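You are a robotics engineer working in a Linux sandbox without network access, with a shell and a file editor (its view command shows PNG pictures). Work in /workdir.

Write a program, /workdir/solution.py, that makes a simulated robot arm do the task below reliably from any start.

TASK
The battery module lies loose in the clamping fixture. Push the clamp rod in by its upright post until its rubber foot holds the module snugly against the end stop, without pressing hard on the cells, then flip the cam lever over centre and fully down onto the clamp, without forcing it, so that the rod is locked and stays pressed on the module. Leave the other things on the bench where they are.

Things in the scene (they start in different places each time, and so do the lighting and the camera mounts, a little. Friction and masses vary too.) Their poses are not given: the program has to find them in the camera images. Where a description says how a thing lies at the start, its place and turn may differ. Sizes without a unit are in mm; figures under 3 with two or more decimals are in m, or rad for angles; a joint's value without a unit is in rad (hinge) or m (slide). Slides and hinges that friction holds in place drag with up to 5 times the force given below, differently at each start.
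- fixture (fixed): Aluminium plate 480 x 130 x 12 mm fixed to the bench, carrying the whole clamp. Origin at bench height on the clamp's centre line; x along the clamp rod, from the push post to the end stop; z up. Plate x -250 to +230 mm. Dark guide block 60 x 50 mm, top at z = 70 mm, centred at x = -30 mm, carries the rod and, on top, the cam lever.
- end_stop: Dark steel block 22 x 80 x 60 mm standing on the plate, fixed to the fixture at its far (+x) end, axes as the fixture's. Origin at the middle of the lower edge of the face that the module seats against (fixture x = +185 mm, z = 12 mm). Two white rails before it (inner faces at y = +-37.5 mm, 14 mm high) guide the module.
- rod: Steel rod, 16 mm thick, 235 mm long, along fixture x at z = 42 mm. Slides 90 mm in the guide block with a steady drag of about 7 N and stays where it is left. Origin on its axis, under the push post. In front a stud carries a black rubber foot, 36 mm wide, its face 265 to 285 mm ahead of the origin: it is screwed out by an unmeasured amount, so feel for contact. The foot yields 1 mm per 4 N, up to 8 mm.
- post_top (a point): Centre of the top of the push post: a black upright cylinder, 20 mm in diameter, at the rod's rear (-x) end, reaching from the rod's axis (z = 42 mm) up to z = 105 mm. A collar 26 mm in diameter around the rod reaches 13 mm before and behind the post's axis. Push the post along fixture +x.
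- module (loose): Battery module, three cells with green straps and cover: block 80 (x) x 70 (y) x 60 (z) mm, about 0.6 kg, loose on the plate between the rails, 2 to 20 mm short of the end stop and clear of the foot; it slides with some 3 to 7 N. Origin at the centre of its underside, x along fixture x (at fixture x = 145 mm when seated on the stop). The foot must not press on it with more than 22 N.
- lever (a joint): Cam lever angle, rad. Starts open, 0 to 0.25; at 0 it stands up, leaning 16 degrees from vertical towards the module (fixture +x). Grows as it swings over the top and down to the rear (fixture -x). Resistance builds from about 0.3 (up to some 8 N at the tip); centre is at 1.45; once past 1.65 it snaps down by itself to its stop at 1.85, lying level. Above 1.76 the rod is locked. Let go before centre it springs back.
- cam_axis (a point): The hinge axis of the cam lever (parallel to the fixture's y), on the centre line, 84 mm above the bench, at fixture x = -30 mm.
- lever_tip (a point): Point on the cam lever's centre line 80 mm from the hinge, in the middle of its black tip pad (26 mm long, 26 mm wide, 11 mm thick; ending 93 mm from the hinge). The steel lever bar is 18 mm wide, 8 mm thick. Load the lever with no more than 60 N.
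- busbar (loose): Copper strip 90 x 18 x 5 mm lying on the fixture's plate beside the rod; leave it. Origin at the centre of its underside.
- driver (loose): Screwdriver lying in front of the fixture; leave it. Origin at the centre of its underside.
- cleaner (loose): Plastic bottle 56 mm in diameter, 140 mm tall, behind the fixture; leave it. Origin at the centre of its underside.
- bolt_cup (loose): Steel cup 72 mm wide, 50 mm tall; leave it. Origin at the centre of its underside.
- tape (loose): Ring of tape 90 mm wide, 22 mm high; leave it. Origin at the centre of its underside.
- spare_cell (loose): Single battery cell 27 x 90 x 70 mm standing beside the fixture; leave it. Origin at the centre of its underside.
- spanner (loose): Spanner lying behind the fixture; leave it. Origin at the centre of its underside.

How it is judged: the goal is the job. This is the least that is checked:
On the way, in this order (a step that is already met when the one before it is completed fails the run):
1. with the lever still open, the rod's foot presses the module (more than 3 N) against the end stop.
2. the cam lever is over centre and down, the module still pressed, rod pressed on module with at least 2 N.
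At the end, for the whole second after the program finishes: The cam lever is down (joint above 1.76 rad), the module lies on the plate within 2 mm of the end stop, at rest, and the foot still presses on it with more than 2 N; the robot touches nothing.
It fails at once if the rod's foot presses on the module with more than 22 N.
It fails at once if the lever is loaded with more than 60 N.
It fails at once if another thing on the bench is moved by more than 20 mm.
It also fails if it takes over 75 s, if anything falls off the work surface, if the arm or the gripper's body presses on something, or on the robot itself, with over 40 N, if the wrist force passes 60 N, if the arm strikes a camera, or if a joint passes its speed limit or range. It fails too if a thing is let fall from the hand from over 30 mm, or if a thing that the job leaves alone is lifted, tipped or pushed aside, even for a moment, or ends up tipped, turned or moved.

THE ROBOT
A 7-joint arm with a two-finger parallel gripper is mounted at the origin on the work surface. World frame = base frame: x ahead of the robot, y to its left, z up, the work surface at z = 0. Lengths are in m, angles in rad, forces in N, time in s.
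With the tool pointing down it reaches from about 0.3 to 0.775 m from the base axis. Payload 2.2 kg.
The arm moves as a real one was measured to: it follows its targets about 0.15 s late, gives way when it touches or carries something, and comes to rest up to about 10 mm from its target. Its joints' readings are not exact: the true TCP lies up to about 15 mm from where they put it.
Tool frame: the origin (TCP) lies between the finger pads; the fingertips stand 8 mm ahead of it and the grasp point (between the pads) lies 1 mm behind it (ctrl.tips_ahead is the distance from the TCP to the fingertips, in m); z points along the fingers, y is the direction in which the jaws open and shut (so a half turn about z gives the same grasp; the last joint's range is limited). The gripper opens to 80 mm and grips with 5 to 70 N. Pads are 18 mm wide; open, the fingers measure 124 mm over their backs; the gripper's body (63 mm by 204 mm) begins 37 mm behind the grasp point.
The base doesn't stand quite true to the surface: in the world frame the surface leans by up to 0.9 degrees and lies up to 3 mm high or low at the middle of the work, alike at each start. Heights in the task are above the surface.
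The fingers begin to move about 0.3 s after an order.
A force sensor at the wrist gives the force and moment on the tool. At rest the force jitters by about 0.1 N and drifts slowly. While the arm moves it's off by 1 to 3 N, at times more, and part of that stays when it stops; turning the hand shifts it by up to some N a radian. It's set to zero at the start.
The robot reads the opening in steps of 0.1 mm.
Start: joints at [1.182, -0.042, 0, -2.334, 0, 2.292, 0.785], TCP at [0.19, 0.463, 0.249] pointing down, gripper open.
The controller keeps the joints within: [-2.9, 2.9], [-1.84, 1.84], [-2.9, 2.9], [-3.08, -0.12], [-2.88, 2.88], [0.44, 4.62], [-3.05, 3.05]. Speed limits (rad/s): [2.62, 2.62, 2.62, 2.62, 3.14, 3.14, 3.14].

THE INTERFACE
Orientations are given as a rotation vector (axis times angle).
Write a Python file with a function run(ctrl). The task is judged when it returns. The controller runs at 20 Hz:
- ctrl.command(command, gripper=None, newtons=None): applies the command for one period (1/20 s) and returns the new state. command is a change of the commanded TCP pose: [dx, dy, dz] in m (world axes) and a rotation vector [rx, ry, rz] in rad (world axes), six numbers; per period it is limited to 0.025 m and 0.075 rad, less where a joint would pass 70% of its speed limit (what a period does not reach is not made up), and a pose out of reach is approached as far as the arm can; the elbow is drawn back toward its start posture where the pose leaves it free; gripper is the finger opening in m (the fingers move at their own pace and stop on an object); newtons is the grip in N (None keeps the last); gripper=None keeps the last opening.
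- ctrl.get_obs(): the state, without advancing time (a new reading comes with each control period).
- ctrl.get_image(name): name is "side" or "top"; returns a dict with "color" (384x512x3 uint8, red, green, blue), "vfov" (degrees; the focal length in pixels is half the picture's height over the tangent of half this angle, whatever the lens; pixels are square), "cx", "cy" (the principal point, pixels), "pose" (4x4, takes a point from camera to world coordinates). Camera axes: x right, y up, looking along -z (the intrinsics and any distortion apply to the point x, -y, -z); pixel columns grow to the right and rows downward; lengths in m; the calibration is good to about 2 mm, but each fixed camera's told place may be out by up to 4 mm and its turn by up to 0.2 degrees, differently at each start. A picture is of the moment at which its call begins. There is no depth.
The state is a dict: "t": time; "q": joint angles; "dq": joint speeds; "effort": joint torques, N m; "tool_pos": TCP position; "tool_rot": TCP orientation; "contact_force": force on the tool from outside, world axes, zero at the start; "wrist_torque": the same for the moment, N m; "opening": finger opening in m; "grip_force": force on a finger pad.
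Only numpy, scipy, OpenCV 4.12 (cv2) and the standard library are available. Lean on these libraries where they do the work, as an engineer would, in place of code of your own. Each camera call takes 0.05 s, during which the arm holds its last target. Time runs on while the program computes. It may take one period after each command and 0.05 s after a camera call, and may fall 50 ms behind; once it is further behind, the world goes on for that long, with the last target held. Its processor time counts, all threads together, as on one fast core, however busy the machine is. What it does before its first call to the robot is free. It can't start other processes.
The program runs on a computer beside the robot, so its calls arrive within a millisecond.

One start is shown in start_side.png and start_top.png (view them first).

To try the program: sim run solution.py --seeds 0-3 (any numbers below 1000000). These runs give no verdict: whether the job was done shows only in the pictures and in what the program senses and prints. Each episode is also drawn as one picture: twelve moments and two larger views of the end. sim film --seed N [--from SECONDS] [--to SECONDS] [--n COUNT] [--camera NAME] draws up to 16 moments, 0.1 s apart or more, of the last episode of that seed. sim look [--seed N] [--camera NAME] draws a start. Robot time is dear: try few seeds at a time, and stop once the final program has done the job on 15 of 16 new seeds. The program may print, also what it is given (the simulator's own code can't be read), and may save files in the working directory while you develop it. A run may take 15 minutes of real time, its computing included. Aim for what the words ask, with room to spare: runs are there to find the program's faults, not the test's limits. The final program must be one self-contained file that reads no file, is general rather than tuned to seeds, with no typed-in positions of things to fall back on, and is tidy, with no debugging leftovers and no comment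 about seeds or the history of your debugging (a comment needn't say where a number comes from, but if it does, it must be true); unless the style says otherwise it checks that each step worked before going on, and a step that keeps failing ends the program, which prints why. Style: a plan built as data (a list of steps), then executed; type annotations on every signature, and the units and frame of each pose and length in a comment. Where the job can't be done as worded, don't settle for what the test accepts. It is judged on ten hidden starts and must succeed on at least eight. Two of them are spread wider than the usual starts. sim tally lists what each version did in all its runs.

View /workdir/start_side.png

View /workdir/start_top.png

```bash
cd /workdir; ls -la; sim --help; sim run --help; sim look --help; sim film --help; nproc; python3 -V
```

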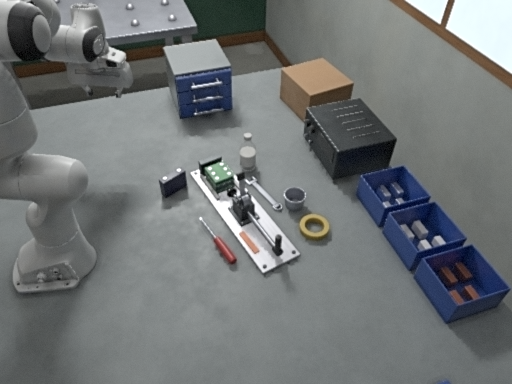

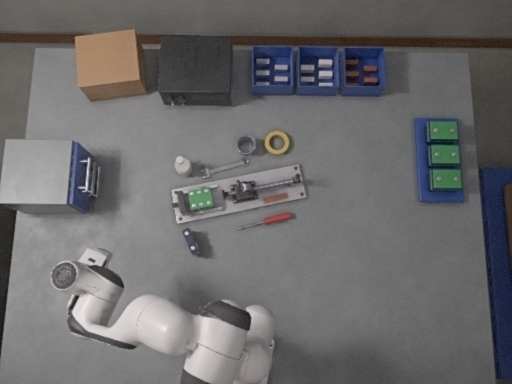

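```text
total 512
drwxr-xr-x  3 agent agent   4096 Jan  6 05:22 .
drwxr-xr-x 23 root  root    4096 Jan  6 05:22 ..
drwxr-xr-x  2 agent agent   4096 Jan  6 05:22 pics
-rw-r--r--  1 agent agent 261083 Jan  1  1970 start_side.png
-rw-r--r--  1 agent agent 249585 Jan  1  1970 start_top.png
usage: sim [-h] {run,look,film,tally} ...

positional arguments:
  {run,look,film,tally}

options:
  -h, --help            show this help message and exit
usage: sim run [-h] [--seeds SEEDS] [--film] program

positional arguments:
  program

options:
  -h, --help     show this help message and exit
  --seeds SEEDS
  --film
usage: sim look [-h] [--seed SEED] [--camera CAMERA]

options:
  -h, --help       show this help message and exit
  --seed SEED
  --camera CAMERA
usage: sim film [-h] [--seed SEED] [--from START] [--to STOP] [--n N]
                [--camera CAMERA]

options:
  -h, --help       show this help message and exit
  --seed SEED
  --from START
  --to STOP
  --n N
  --camera CAMERA
4
Python 3.13.15
```

```bash
cd /workdir; mkdir -p data; cat > cap.py <<'E'
import numpy as np, pickle, time, os
def run(ctrl):
    d={n:[ctrl.get_image(n) for _ in range(3)] for n in ("top","side")}
    d['obs']=ctrl.get_obs()
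    k=len(os.listdir('data'))
    pickle.dump(d,open(f'data/c_{time.time_ns()}.pkl','wb'))
    np.set_printoptions(precision=4,suppress=True)
    for n in ("top","side"): print({k:v for k,v in d[n][0].items() if k!='color'})
    print(d['obs'], ctrl.tips_ahead, [a for a in dir(ctrl) if a[0]!='_'])
E
sim run cap.py --seeds 0-1; ls data pics; sim look --seed 2; python3 -c "import cv2,scipy,matplotlib"
```

```text
seed 0: ran (1.6 s)
  peaks (forces smoothed over 0.04 s; joint_speed as a share of its limit): {'wrist_N': 0.03, 'joint_speed': 0.0}
  printed:
    {'vfov': 41.27938873098859, 'cx': 250.7187304825148, 'cy': 188.35834781361996, 'pose': array([[-0.0175,  0.9762, -0.2164,  0.1432],
           [-0.9998, -0.0168,  0.0049, -0.0084],
           [ 0.0011,  0.2164,  0.9763,  1.8374],
           [ 0.    ,  0.    ,  0.    ,  1.    ]])}
    {'vfov': 47.92830818473952, 'cx': 247.36251005987432, 'cy': 191.71802657947558, 'pose': array([[ 0.9544,  0.2069, -0.2151,  0.2587],
           [-0.2983,  0.6885, -0.6611, -0.8426],
           [ 0.0113,  0.6951,  0.7188,  1.0144],
           [ 0.    ,  0.    ,  0.    ,  1.    ]])}
    {'t': 0.3, 'q': array([ 1.1819, -0.0424,  0.0001, -2.3363, -0.    ,  2.2924,  0.7854]), 'dq': array([-0.0005,  0.001 , -0.0005, -0.0004, -0.0004, -0.0004, -0.0001]), 'effort': array([  0.1196, -26.9971,   0.0832,  21.0853,   0.4646,   2.3873,
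             0.0298]), 'tool_pos': array([0.1892, 0.4619, 0.2486]), 'tool_rot': array([ 2.608 ,  1.75  , -0.0021]), 'contact_force': array([-0.0911,  0.0101, -0.0335]), 'wrist_torque': array([-0.0051,  0.0061, -0.0195]), 'grip_force': 0.0, 'opening': 0.08054599999999999} 0.008 ['MotionError', 'command', 'get_image', 'get_obs', 'tips_ahead']
seed 1: ran (1.6 s)
  peaks (forces smoothed over 0.04 s; joint_speed as a share of its limit): {'wrist_N': 0.03, 'joint_speed': 0.0}
  printed:
    {'vfov': 41.27938873098859, 'cx': 250.7187304825148, 'cy': 188.35834781361996, 'pose': array([[-0.033 ,  0.9747, -0.2209,  0.1281],
           [-0.9994, -0.0333,  0.0022,  0.0015],
           [-0.0052,  0.2209,  0.9753,  1.8599],
           [ 0.    ,  0.    ,  0.    ,  1.    ]])}
    {'vfov': 47.92830818473952, 'cx': 247.36251005987432, 'cy': 191.71802657947558, 'pose': array([[ 0.9466,  0.2431, -0.2116,  0.2582],
           [-0.322 ,  0.6839, -0.6546, -0.828 ],
           [-0.0144,  0.6878,  0.7257,  1.0285],
           [ 0.    ,  0.    ,  0.    ,  1.    ]])}
    {'t': 0.3, 'q': array([ 1.1819, -0.0424,  0.0001, -2.3363,  0.    ,  2.2924,  0.7854]), 'dq': array([-0.0005, -0.0002, -0.0008,  0.    , -0.0002,  0.0003, -0.0007]), 'effort': array([  0.1337, -26.9913,   0.0822,  21.0852,   0.4553,   2.3677,
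             0.0434]), 'tool_pos': array([0.1892, 0.4619, 0.2486]), 'tool_rot': array([ 2.608,  1.75 , -0.002]), 'contact_force': array([-0.1042, -0.0886,  0.0151]), 'wrist_torque': array([-0.0034, -0.0051,  0.0041]), 'grip_force': 0.0, 'opening': 0.08054599999999999} 0.008 ['MotionError', 'command', 'get_image', 'get_obs', 'tips_ahead']
2 run
data:
c_1799212967121523304.pkl
c_1799212967198564139.pkl

pics:
picture: /workdir/pics/look_1.png
Traceback (most recent call last):
  File "<string>", line 1, in <module>
    import cv2,scipy,matplotlib
ModuleNotFoundError: No module named 'matplotlib'
```

```bash
cd /workdir; ls pics; python3 -c "
import cv2;print(cv2.imread('pics/look_1.png').shape)"; cat > v.py <<'E'
import pickle,glob,cv2,numpy as np
fs=sorted(glob.glob('data/c_*'))
for i,f in enumerate(fs):
    d=pickle.load(open(f,'rb'))
    t=np.mean([x['color'] for x in d['top']],0).astype(np.uint8); s=np.mean([x['color'] for x in d['side']],0).astype(np.uint8)
    print(np.std([x['color'].astype(float) for x in d['top']],0).mean())
    a=cv2.resize(t[110:270,150:330],None,fx=5,fy=5,interpolation=cv2.INTER_CUBIC)
    b=cv2.resize(s[130:290,160:340],None,fx=5,fy=5,interpolation=cv2.INTER_CUBIC)
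    cv2.imwrite(f'z{i}.png',np.hstack([a,b])[...,::-1])
E
python3 v.py
```

View /workdir/z0.png

View /workdir/z1.png

View /workdir/pics/look_1.png

```text
look_1.png
(384, 512, 3)
1.2871027850609487
1.2537660187064066
```

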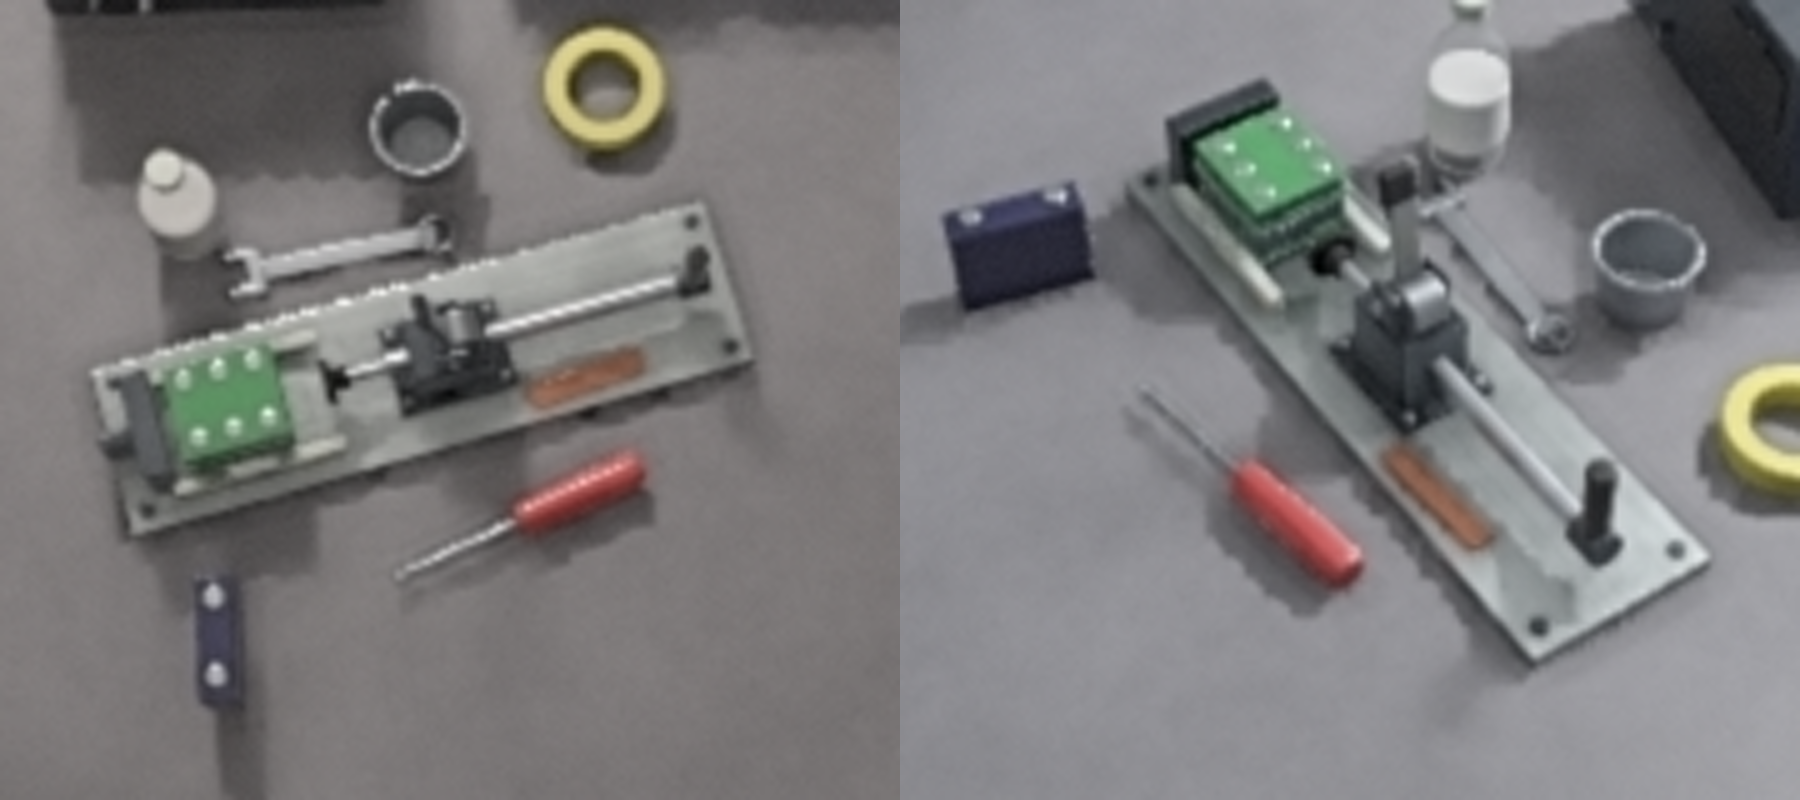

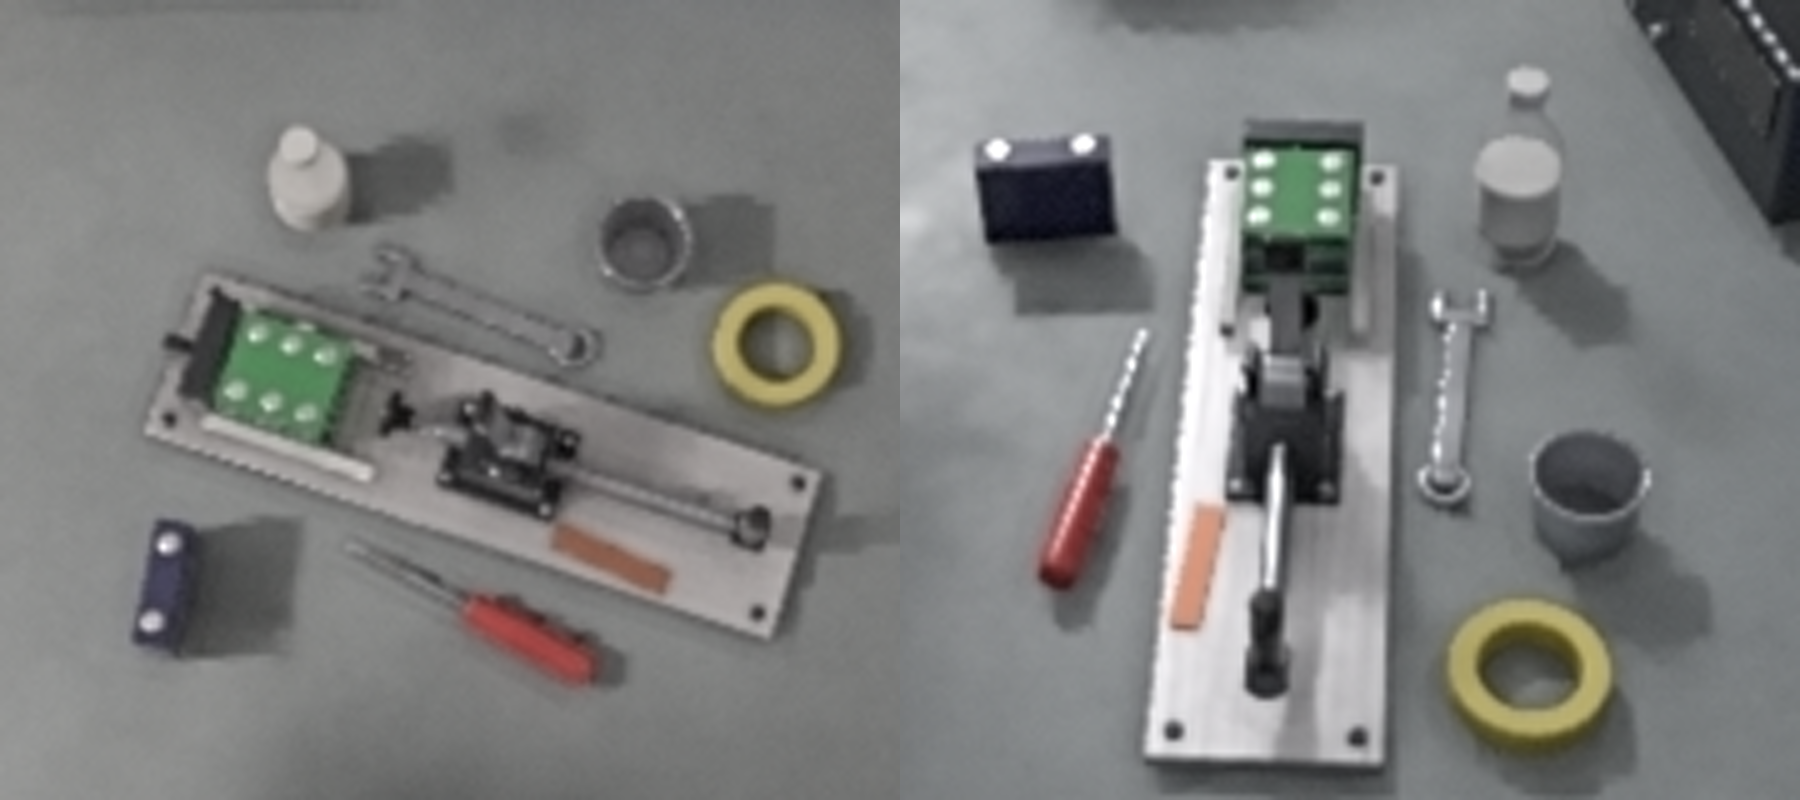

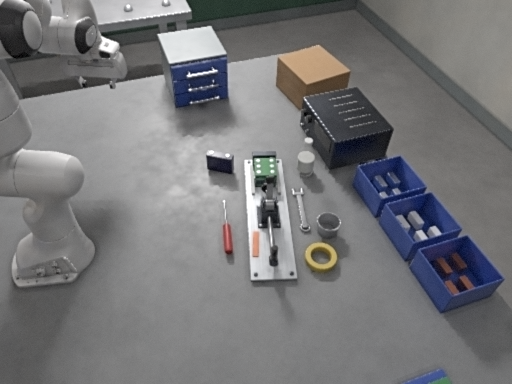

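```bash
cd /workdir; sed -i '/print/d' cap.py; sim run cap.py --seeds 2-11 | tail -3; cat > v.py <<'E'
import pickle,glob,cv2,numpy as np
fs=sorted(glob.glob('data/c_*'))
T=[];S=[]
for i,f in enumerate(fs):
    d=pickle.load(open(f,'rb'))
    t=np.mean([x['color'] for x in d['top']],0).astype(np.uint8); s=np.mean([x['color'] for x in d['side']],0).astype(np.uint8)
    T.append(cv2.resize(t[100:290,130:370],None,fx=2,fy=2,interpolation=cv2.INTER_CUBIC))
    S.append(cv2.resize(s[110:300,130:370],None,fx=2,fy=2,interpolation=cv2.INTER_CUBIC))
for n,L in(('T',T),('S',S)):
    cv2.imwrite(n+'.png',np.vstack([np.hstack(L[i:i+4]) for i in range(0,12,4)])[...,::-1])
E
python3 v.py
```

View /workdir/T.png

View /workdir/S.png

```text
seed 11: ran (1.6 s)
  peaks (forces smoothed over 0.04 s; joint_speed as a share of its limit): {'wrist_N': 0.03, 'joint_speed': 0.0}
10 run
```

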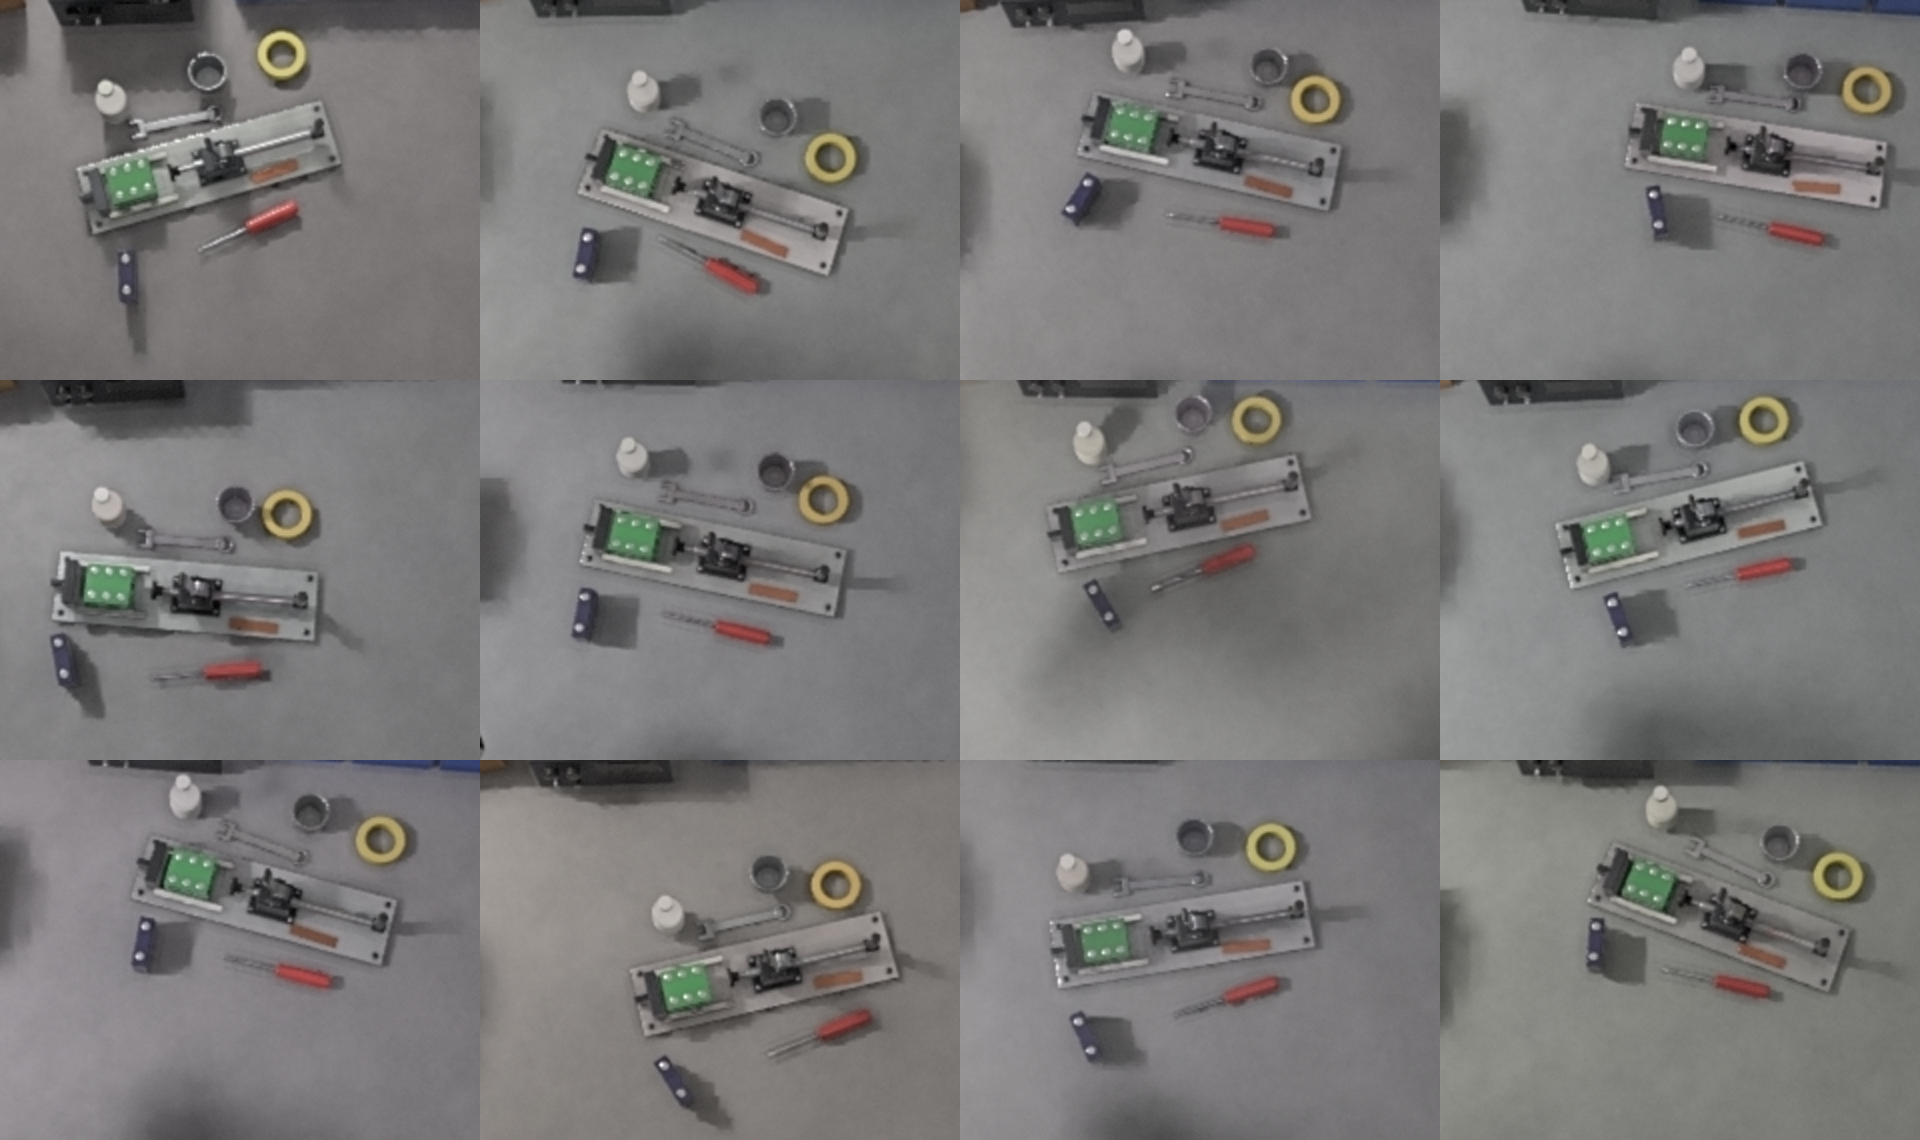

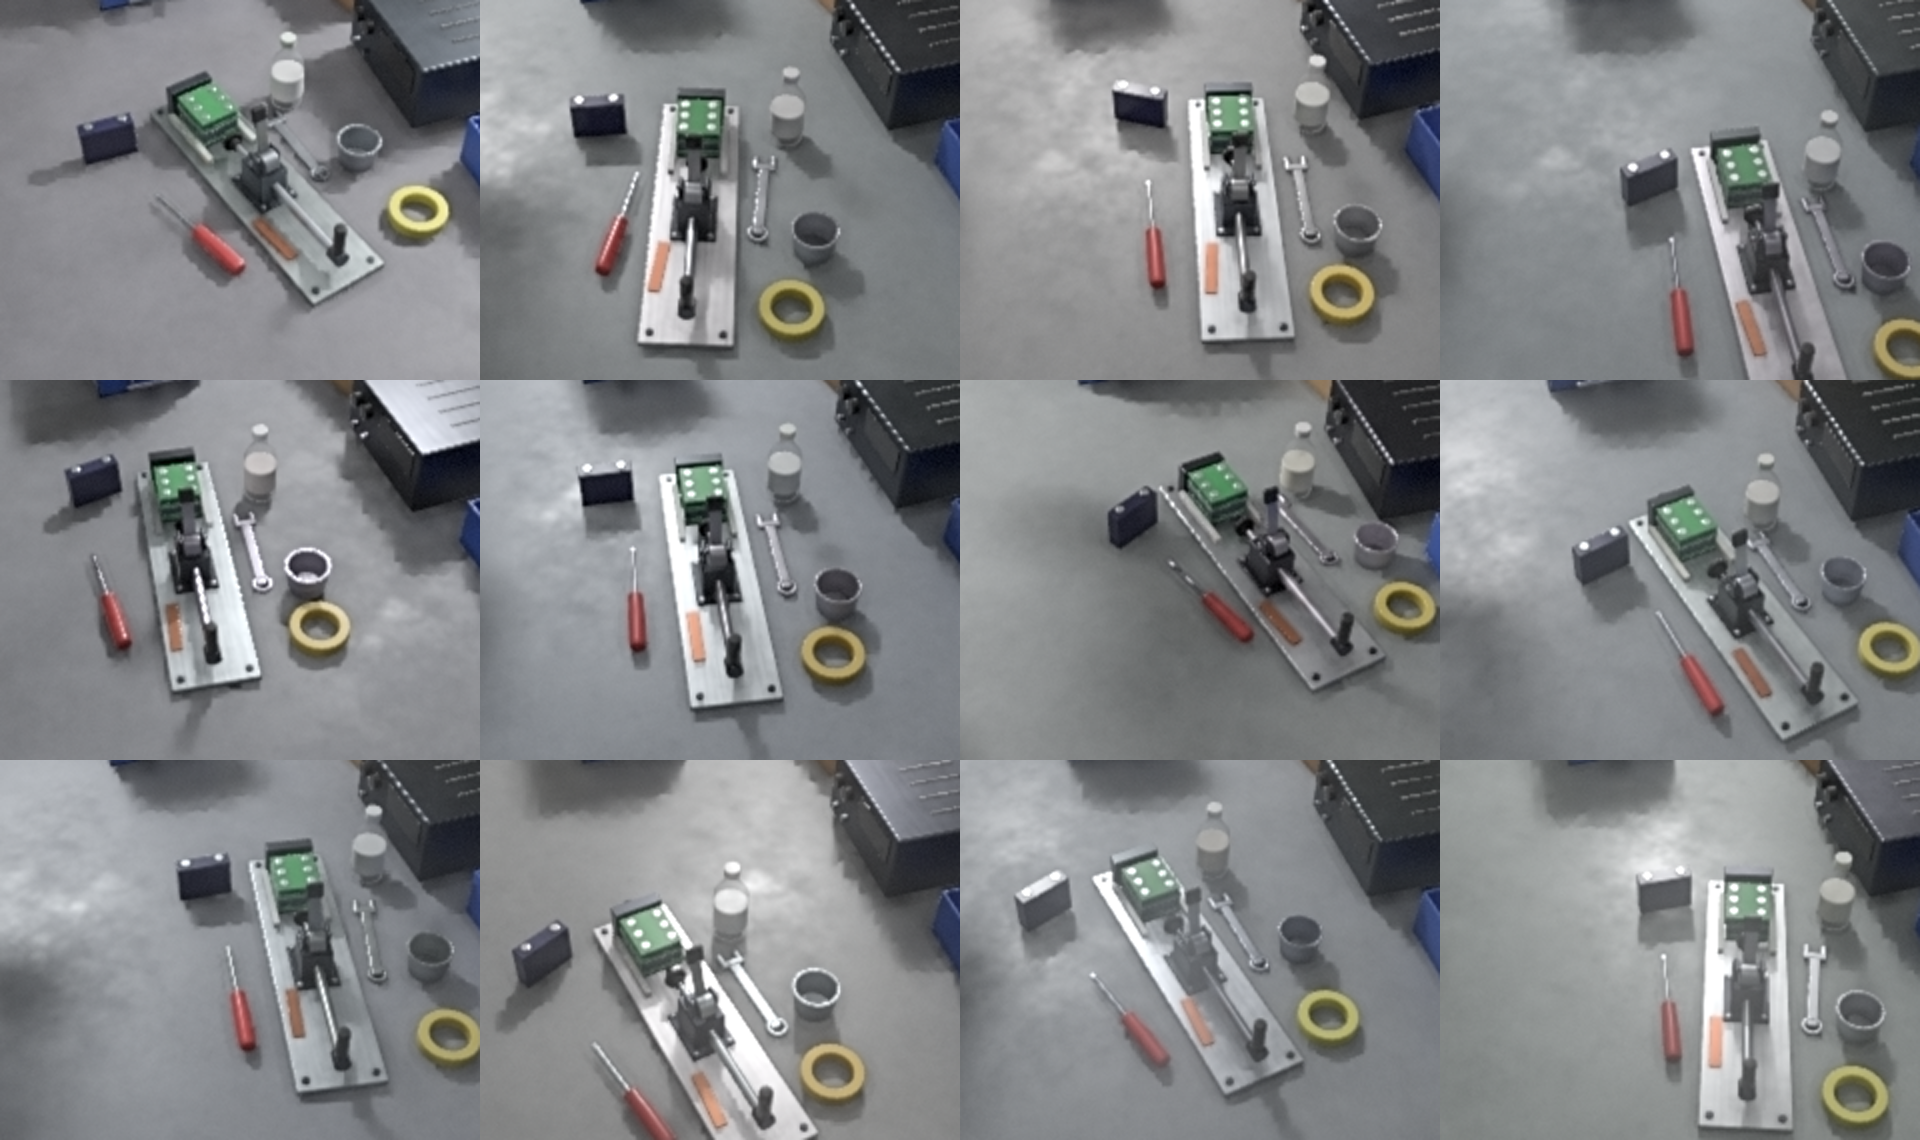

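```bash
cd /workdir; cat > vis.py <<'E'
import numpy as np, cv2, pickle, glob, time
from scipy import ndimage, optimize
class View:
    def __init__(s,shots):
        a=shots[0]; s.rgb=np.mean([x['color'] for x in shots],0).astype(np.float32)
        s.f=s.rgb.shape[0]/2/np.tan(np.radians(a['vfov'])/2); s.c=np.array([a['cx'],a['cy']]); s.R=a['pose'][:3,:3]; s.o=a['pose'][:3,3]
        s.grey=np.log(s.rgb.max(2)+10)
        s.spot=cv2.GaussianBlur(s.grey,(0,0),2.6)-cv2.GaussianBlur(s.grey,(0,0),1.0)
    def project(s,P):
        c=(P-s.o)@s.R
        return s.c+s.f*np.stack([c[...,0],-c[...,1]],-1)/-c[...,2:]
    def back(s,uv,z):
        d=s.R@np.array([(uv[0]-s.c[0])/s.f,-(uv[1]-s.c[1])/s.f,-1]); return s.o+d*(z-s.o[2])/d[2]
    def sample(s,im,P,order=1):
        uv=s.project(P); return ndimage.map_coordinates(im,[uv[...,1],uv[...,0]],order=order,mode='nearest')
def place(p,P):
    p=np.asarray(p)[...,None,:]; c,s=np.cos(p[...,2]),np.sin(p[...,2])
    x=p[...,0]+c*P[:,0]-s*P[:,1]; y=p[...,1]+s*P[:,0]+c*P[:,1]
    return np.stack([x,y,np.broadcast_to(P[:,2],x.shape)],-1)
def greens(v):
    r,g,b=np.moveaxis(v.rgb,2,0)
    m=((g-np.maximum(r,b))>0.15*g+4).astype(np.uint8)
    m=cv2.morphologyEx(m,cv2.MORPH_CLOSE,np.ones((5,5),np.uint8))
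    n,l,st,c=cv2.connectedComponentsWithStats(m)
    return [v.back(c[i],.072) for i in range(1,n) if 150<st[i,4]<1500]
B=np.array([[x,y,.015] for x in(-.236,.216) for y in(-.051,.051)])
DARK=np.array([[-.03+x,y,.06] for x in(-.02,0,.02) for y in(-.02,.02)]+[[.196,y,.072] for y in(-.03,0,.03)])
LIGHT=np.array([[x,y,.012] for x in(-.19,-.14,-.09,.04) for y in(-.05,.05)])
def fit(v):
    best=None
    for g in greens(v):
        yaw,a,b=[x.ravel() for x in np.meshgrid(np.radians(np.arange(0,360,1.)),np.arange(.116,.152,.003),np.arange(-.009,.0091,.003))]
        p=np.stack([g[0]-a*np.cos(yaw)+b*np.sin(yaw),g[1]-a*np.sin(yaw)-b*np.cos(yaw),yaw],-1)
        c=v.sample(v.grey,place(p,LIGHT)).mean(1)-v.sample(v.grey,place(p,DARK)).mean(1)
        sc=v.sample(v.spot,place(p,B)).clip(max=.25).mean(1)*3+c
        i=sc.argmax(); print('  cand',g.round(2),sc[i].round(2),c[i].round(2))
        if best is None or sc[i]>best[0]: best=sc[i],p[i]
    r=optimize.minimize(lambda q:-v.sample(v.spot,place(best[1]+q*[.001,.001,.004],B),3).sum(),np.zeros(3),method='Nelder-Mead',options=dict(initial_simplex=np.vstack([np.zeros(3),2*np.eye(3)]),xatol=.05))
    return best[1]+r.x*[.001,.001,.004]
def rect(v,p,z):
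    X,Y=np.meshgrid(np.arange(-.27,.25,.0005),np.arange(.08,-.08,-.0005))
    uv=v.project(place(p,np.stack([X.ravel(),Y.ravel(),np.full(X.size,z)],-1))).reshape(*X.shape,2).astype(np.float32)
    return cv2.remap(v.rgb,uv[...,0],uv[...,1],cv2.INTER_CUBIC)
if __name__=='__main__':
    A=[];C=[];D=[]
    for f in sorted(glob.glob('data/c_*')):
        d=pickle.load(open(f,'rb')); t=View(d['top']); s=View(d['side']); t0=time.time(); p=fit(t); print(p.round(4),np.degrees(p[2]),time.time()-t0)
        for v in (t,s):
            o=[]
            for b in B:
                g=np.array([[x,y,0] for x in np.arange(-.012,.012,.0005) for y in np.arange(-.012,.012,.0005)])
                w=v.sample(v.spot,place(p,b+g),3); o+=[*(g[w.argmax(),:2]*1000),w.max()]
            print('   ',np.round(o,2).tolist())
        A.append(rect(t,p,.012));C.append(rect(s,p,.012));D.append(rect(t,p,.072))
    im=np.vstack([np.mean(x,0) for x in(A,C,D)])
    for x in(-.25,.23,-.03,.185): im[::4,int(round((x+.27)/.0005))]=(255,0,0)
    for k in range(3):
        for y in(-.065,0,.065): im[k*320+int(round((.08-y)/.0005)),::4]=(255,0,0)
    cv2.imwrite('r.png',im[...,::-1].clip(0,255))
E
python3 vis.py
```

View /workdir/r.png

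```text
  cand [ 0.75 -0.69  0.07] 0.36 0.0
  cand [ 0.66 -0.69  0.07] 0.73 0.52
  cand [ 0.57 -0.69  0.07] 0.51 0.38
  cand [0.53 0.2  0.07] 1.06 0.59
[0.5683 0.0677 1.8181] 104.16705502943351 0.42688989639282227
    [2.0, 1.0, 0.23, 3.0, -1.0, 0.25, -4.0, 2.5, 0.23, -2.0, -1.5, 0.19]
    [-12.0, 2.5, 0.28, -12.0, -1.0, 0.38, 4.0, -5.5, 0.4, -12.0, -2.0, 0.15]
  cand [ 0.75 -0.7   0.07] 0.3 0.1
  cand [ 0.66 -0.7   0.07] 0.5 0.28
  cand [ 0.57 -0.7   0.07] 0.42 0.23
  cand [0.55 0.14 0.07] 1.5 0.9
[0.5083 0.0093 1.2314] 70.55222946957372 0.45012903213500977
    [1.5, 1.0, 0.3, 1.5, -1.0, 0.33, -7.5, 6.5, 0.33, -1.5, -1.0, 0.32]
    [-4.5, 5.0, 0.5, -4.5, 2.5, 0.51, -8.5, 5.0, 0.19, -9.0, 2.5, 0.21]
  cand [ 0.76 -0.7   0.07] 0.38 0.2
  cand [ 0.62 -0.7   0.07] 0.43 0.18
  cand [0.64 0.1  0.07] 1.36 0.74
[ 0.6078 -0.0259  1.2838] 73.55371408645804 0.3859407901763916
    [1.0, 1.5, 0.3, 1.5, -1.5, 0.31, -8.5, 4.5, 0.32, -1.0, -1.0, 0.34]
    [3.0, 4.0, 0.48, 2.0, 2.0, 0.46, -1.0, 7.0, 0.18, -12.0, -12.0, 0.27]
  cand [ 0.74 -0.7   0.07] 0.52 0.2
  cand [0.61 0.   0.07] 1.41 0.87
  cand [ 0.66 -0.7   0.07] 0.51 0.32
  cand [ 0.56 -0.7   0.07] 0.51 0.3
[ 0.6037 -0.1262  1.4708] 84.27100259069506 0.4274027347564697
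    [2.0, 1.5, 0.3, 1.5, -1.5, 0.32, -8.0, 2.5, 0.31, -2.0, -1.0, 0.32]
    [2.5, -1.0, 0.44, 1.5, -3.5, 0.42, 11.5, 8.5, 0.41, -3.0, -0.5, 0.19]
  cand [ 0.7  -0.7   0.07] 0.35 0.15
  cand [ 0.57 -0.7   0.07] 0.56 0.28
  cand [0.49 0.23 0.07] 1.25 0.84
[0.4574 0.0878 1.4218] 81.46320900083772 0.38405632972717285
    [-0.5, 9.0, 0.19, 1.0, -1.0, 0.13, 11.5, -11.5, 0.28, 8.5, 1.0, 0.25]
    [-6.0, 10.0, 0.53, -4.0, -8.5, 0.27, 11.5, -12.0, 0.2, -12.0, 0.5, 0.12]
  cand [ 0.75 -0.71  0.07] 0.35 0.17
  cand [ 0.66 -0.71  0.07] 0.55 0.32
  cand [0.55 0.17 0.07] 1.38 0.84
  cand [ 0.57 -0.71  0.07] 0.48 0.28
[0.5302 0.0342 1.3871] 79.47650565124599 0.41965699195861816
    [1.5, 1.0, 0.31, 2.0, -1.0, 0.29, -6.5, 5.5, 0.32, -2.0, -1.0, 0.32]
    [1.0, 2.5, 0.56, 0.5, 0.0, 0.47, -7.0, 4.5, 0.14, -8.0, 0.0, 0.04]
  cand [ 0.75 -0.71  0.07] 0.35 0.16
  cand [ 0.66 -0.71  0.07] 0.4 0.19
  cand [0.6  0.17 0.07] 1.16 0.57
  cand [ 0.57 -0.71  0.07] 0.3 0.13
[0.6358 0.0334 1.8041] 103.36919794159644 0.4148740768432617
    [2.0, 1.5, 0.25, 2.0, -1.5, 0.29, -4.5, 2.0, 0.3, -1.5, -1.0, 0.32]
    [4.5, -2.5, 0.53, 5.0, -4.0, 0.55, -3.5, -12.0, 0.04, 0.0, -5.0, 0.4]
  cand [1.3  0.71 0.07] 0.61 0.53
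  cand [ 0.75 -0.71  0.07] 0.34 0.16
  cand [ 0.66 -0.71  0.07] 0.49 0.24
  cand [ 0.57 -0.71  0.07] 0.45 0.22
  cand [0.58 0.11 0.07] 1.47 0.84
[ 0.6083 -0.0315  1.7704] 101.4343443318707 0.4957089424133301
    [1.5, 1.0, 0.31, 1.0, -1.0, 0.31, -12.0, 5.0, 0.31, -1.0, -1.0, 0.4]
    [-2.5, 4.5, 0.46, -3.0, 2.0, 0.49, 11.5, -3.5, 0.25, -9.0, 4.0, 0.24]
  cand [ 0.75 -0.7   0.07] 0.3 0.17
  cand [0.64 0.11 0.07] 1.41 0.71
  cand [ 0.66 -0.7   0.07] 0.44 0.22
  cand [ 0.57 -0.7   0.07] 0.4 0.23
[ 0.6256 -0.018   1.3804] 79.09095956490293 0.37854814529418945
    [1.5, 1.0, 0.32, 2.0, -1.0, 0.36, -5.5, 3.0, 0.31, -2.0, -0.5, 0.35]
    [3.0, 4.5, 0.39, 2.5, 2.5, 0.5, -1.5, 4.5, 0.17, -8.0, -12.0, 0.29]
  cand [ 0.66 -0.7   0.07] 0.7 0.41
  cand [0.45 0.06 0.07] 1.44 0.9
[ 0.4852 -0.0775  1.7648] 101.11506144372434 0.2987987995147705
    [1.5, 1.0, 0.31, 1.5, -1.0, 0.28, -2.5, 1.5, 0.24, -1.5, -1.0, 0.28]
    [4.0, 10.5, 0.41, 3.5, 7.5, 0.41, -11.5, 11.5, 0.11, -12.0, -10.0, 0.35]
  cand [ 0.75 -0.7   0.07] 0.31 0.13
  cand [ 0.66 -0.7   0.07] 0.45 0.27
  cand [ 0.57 -0.7   0.07] 0.42 0.21
  cand [0.5  0.15 0.07] 1.12 0.59
[0.5298 0.0257 1.7599] 100.83255477304914 0.47189998626708984
    [1.5, 1.5, 0.27, 1.5, -1.5, 0.25, -2.0, 2.0, 0.2, -1.5, -1.0, 0.28]
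    [6.0, 1.0, 0.33, 5.5, -2.0, 0.3, -10.5, 0.0, 0.1, 1.5, 1.5, 0.02]
  cand [ 0.75 -0.7   0.07] 0.33 0.12
  cand [0.63 0.07 0.07] 1.21 0.73
  cand [ 0.66 -0.7   0.07] 0.58 0.35
  cand [ 0.57 -0.7   0.07] 0.47 0.27
[ 0.5918 -0.0535  1.2428] 71.20678399711889 0.4731574058532715
    [1.5, 1.0, 0.3, 1.5, -1.0, 0.28, -9.0, 4.5, 0.25, -1.5, -1.0, 0.27]
    [4.0, -4.5, 0.31, 4.0, -7.5, 0.34, -12.0, 7.0, 0.13, -12.0, 11.5, 0.06]
[ WARN:0@7.081] global loadsave.cpp:1063 imwrite_ Unsupported depth image for selected encoder is fallbacked to CV_8U.
```

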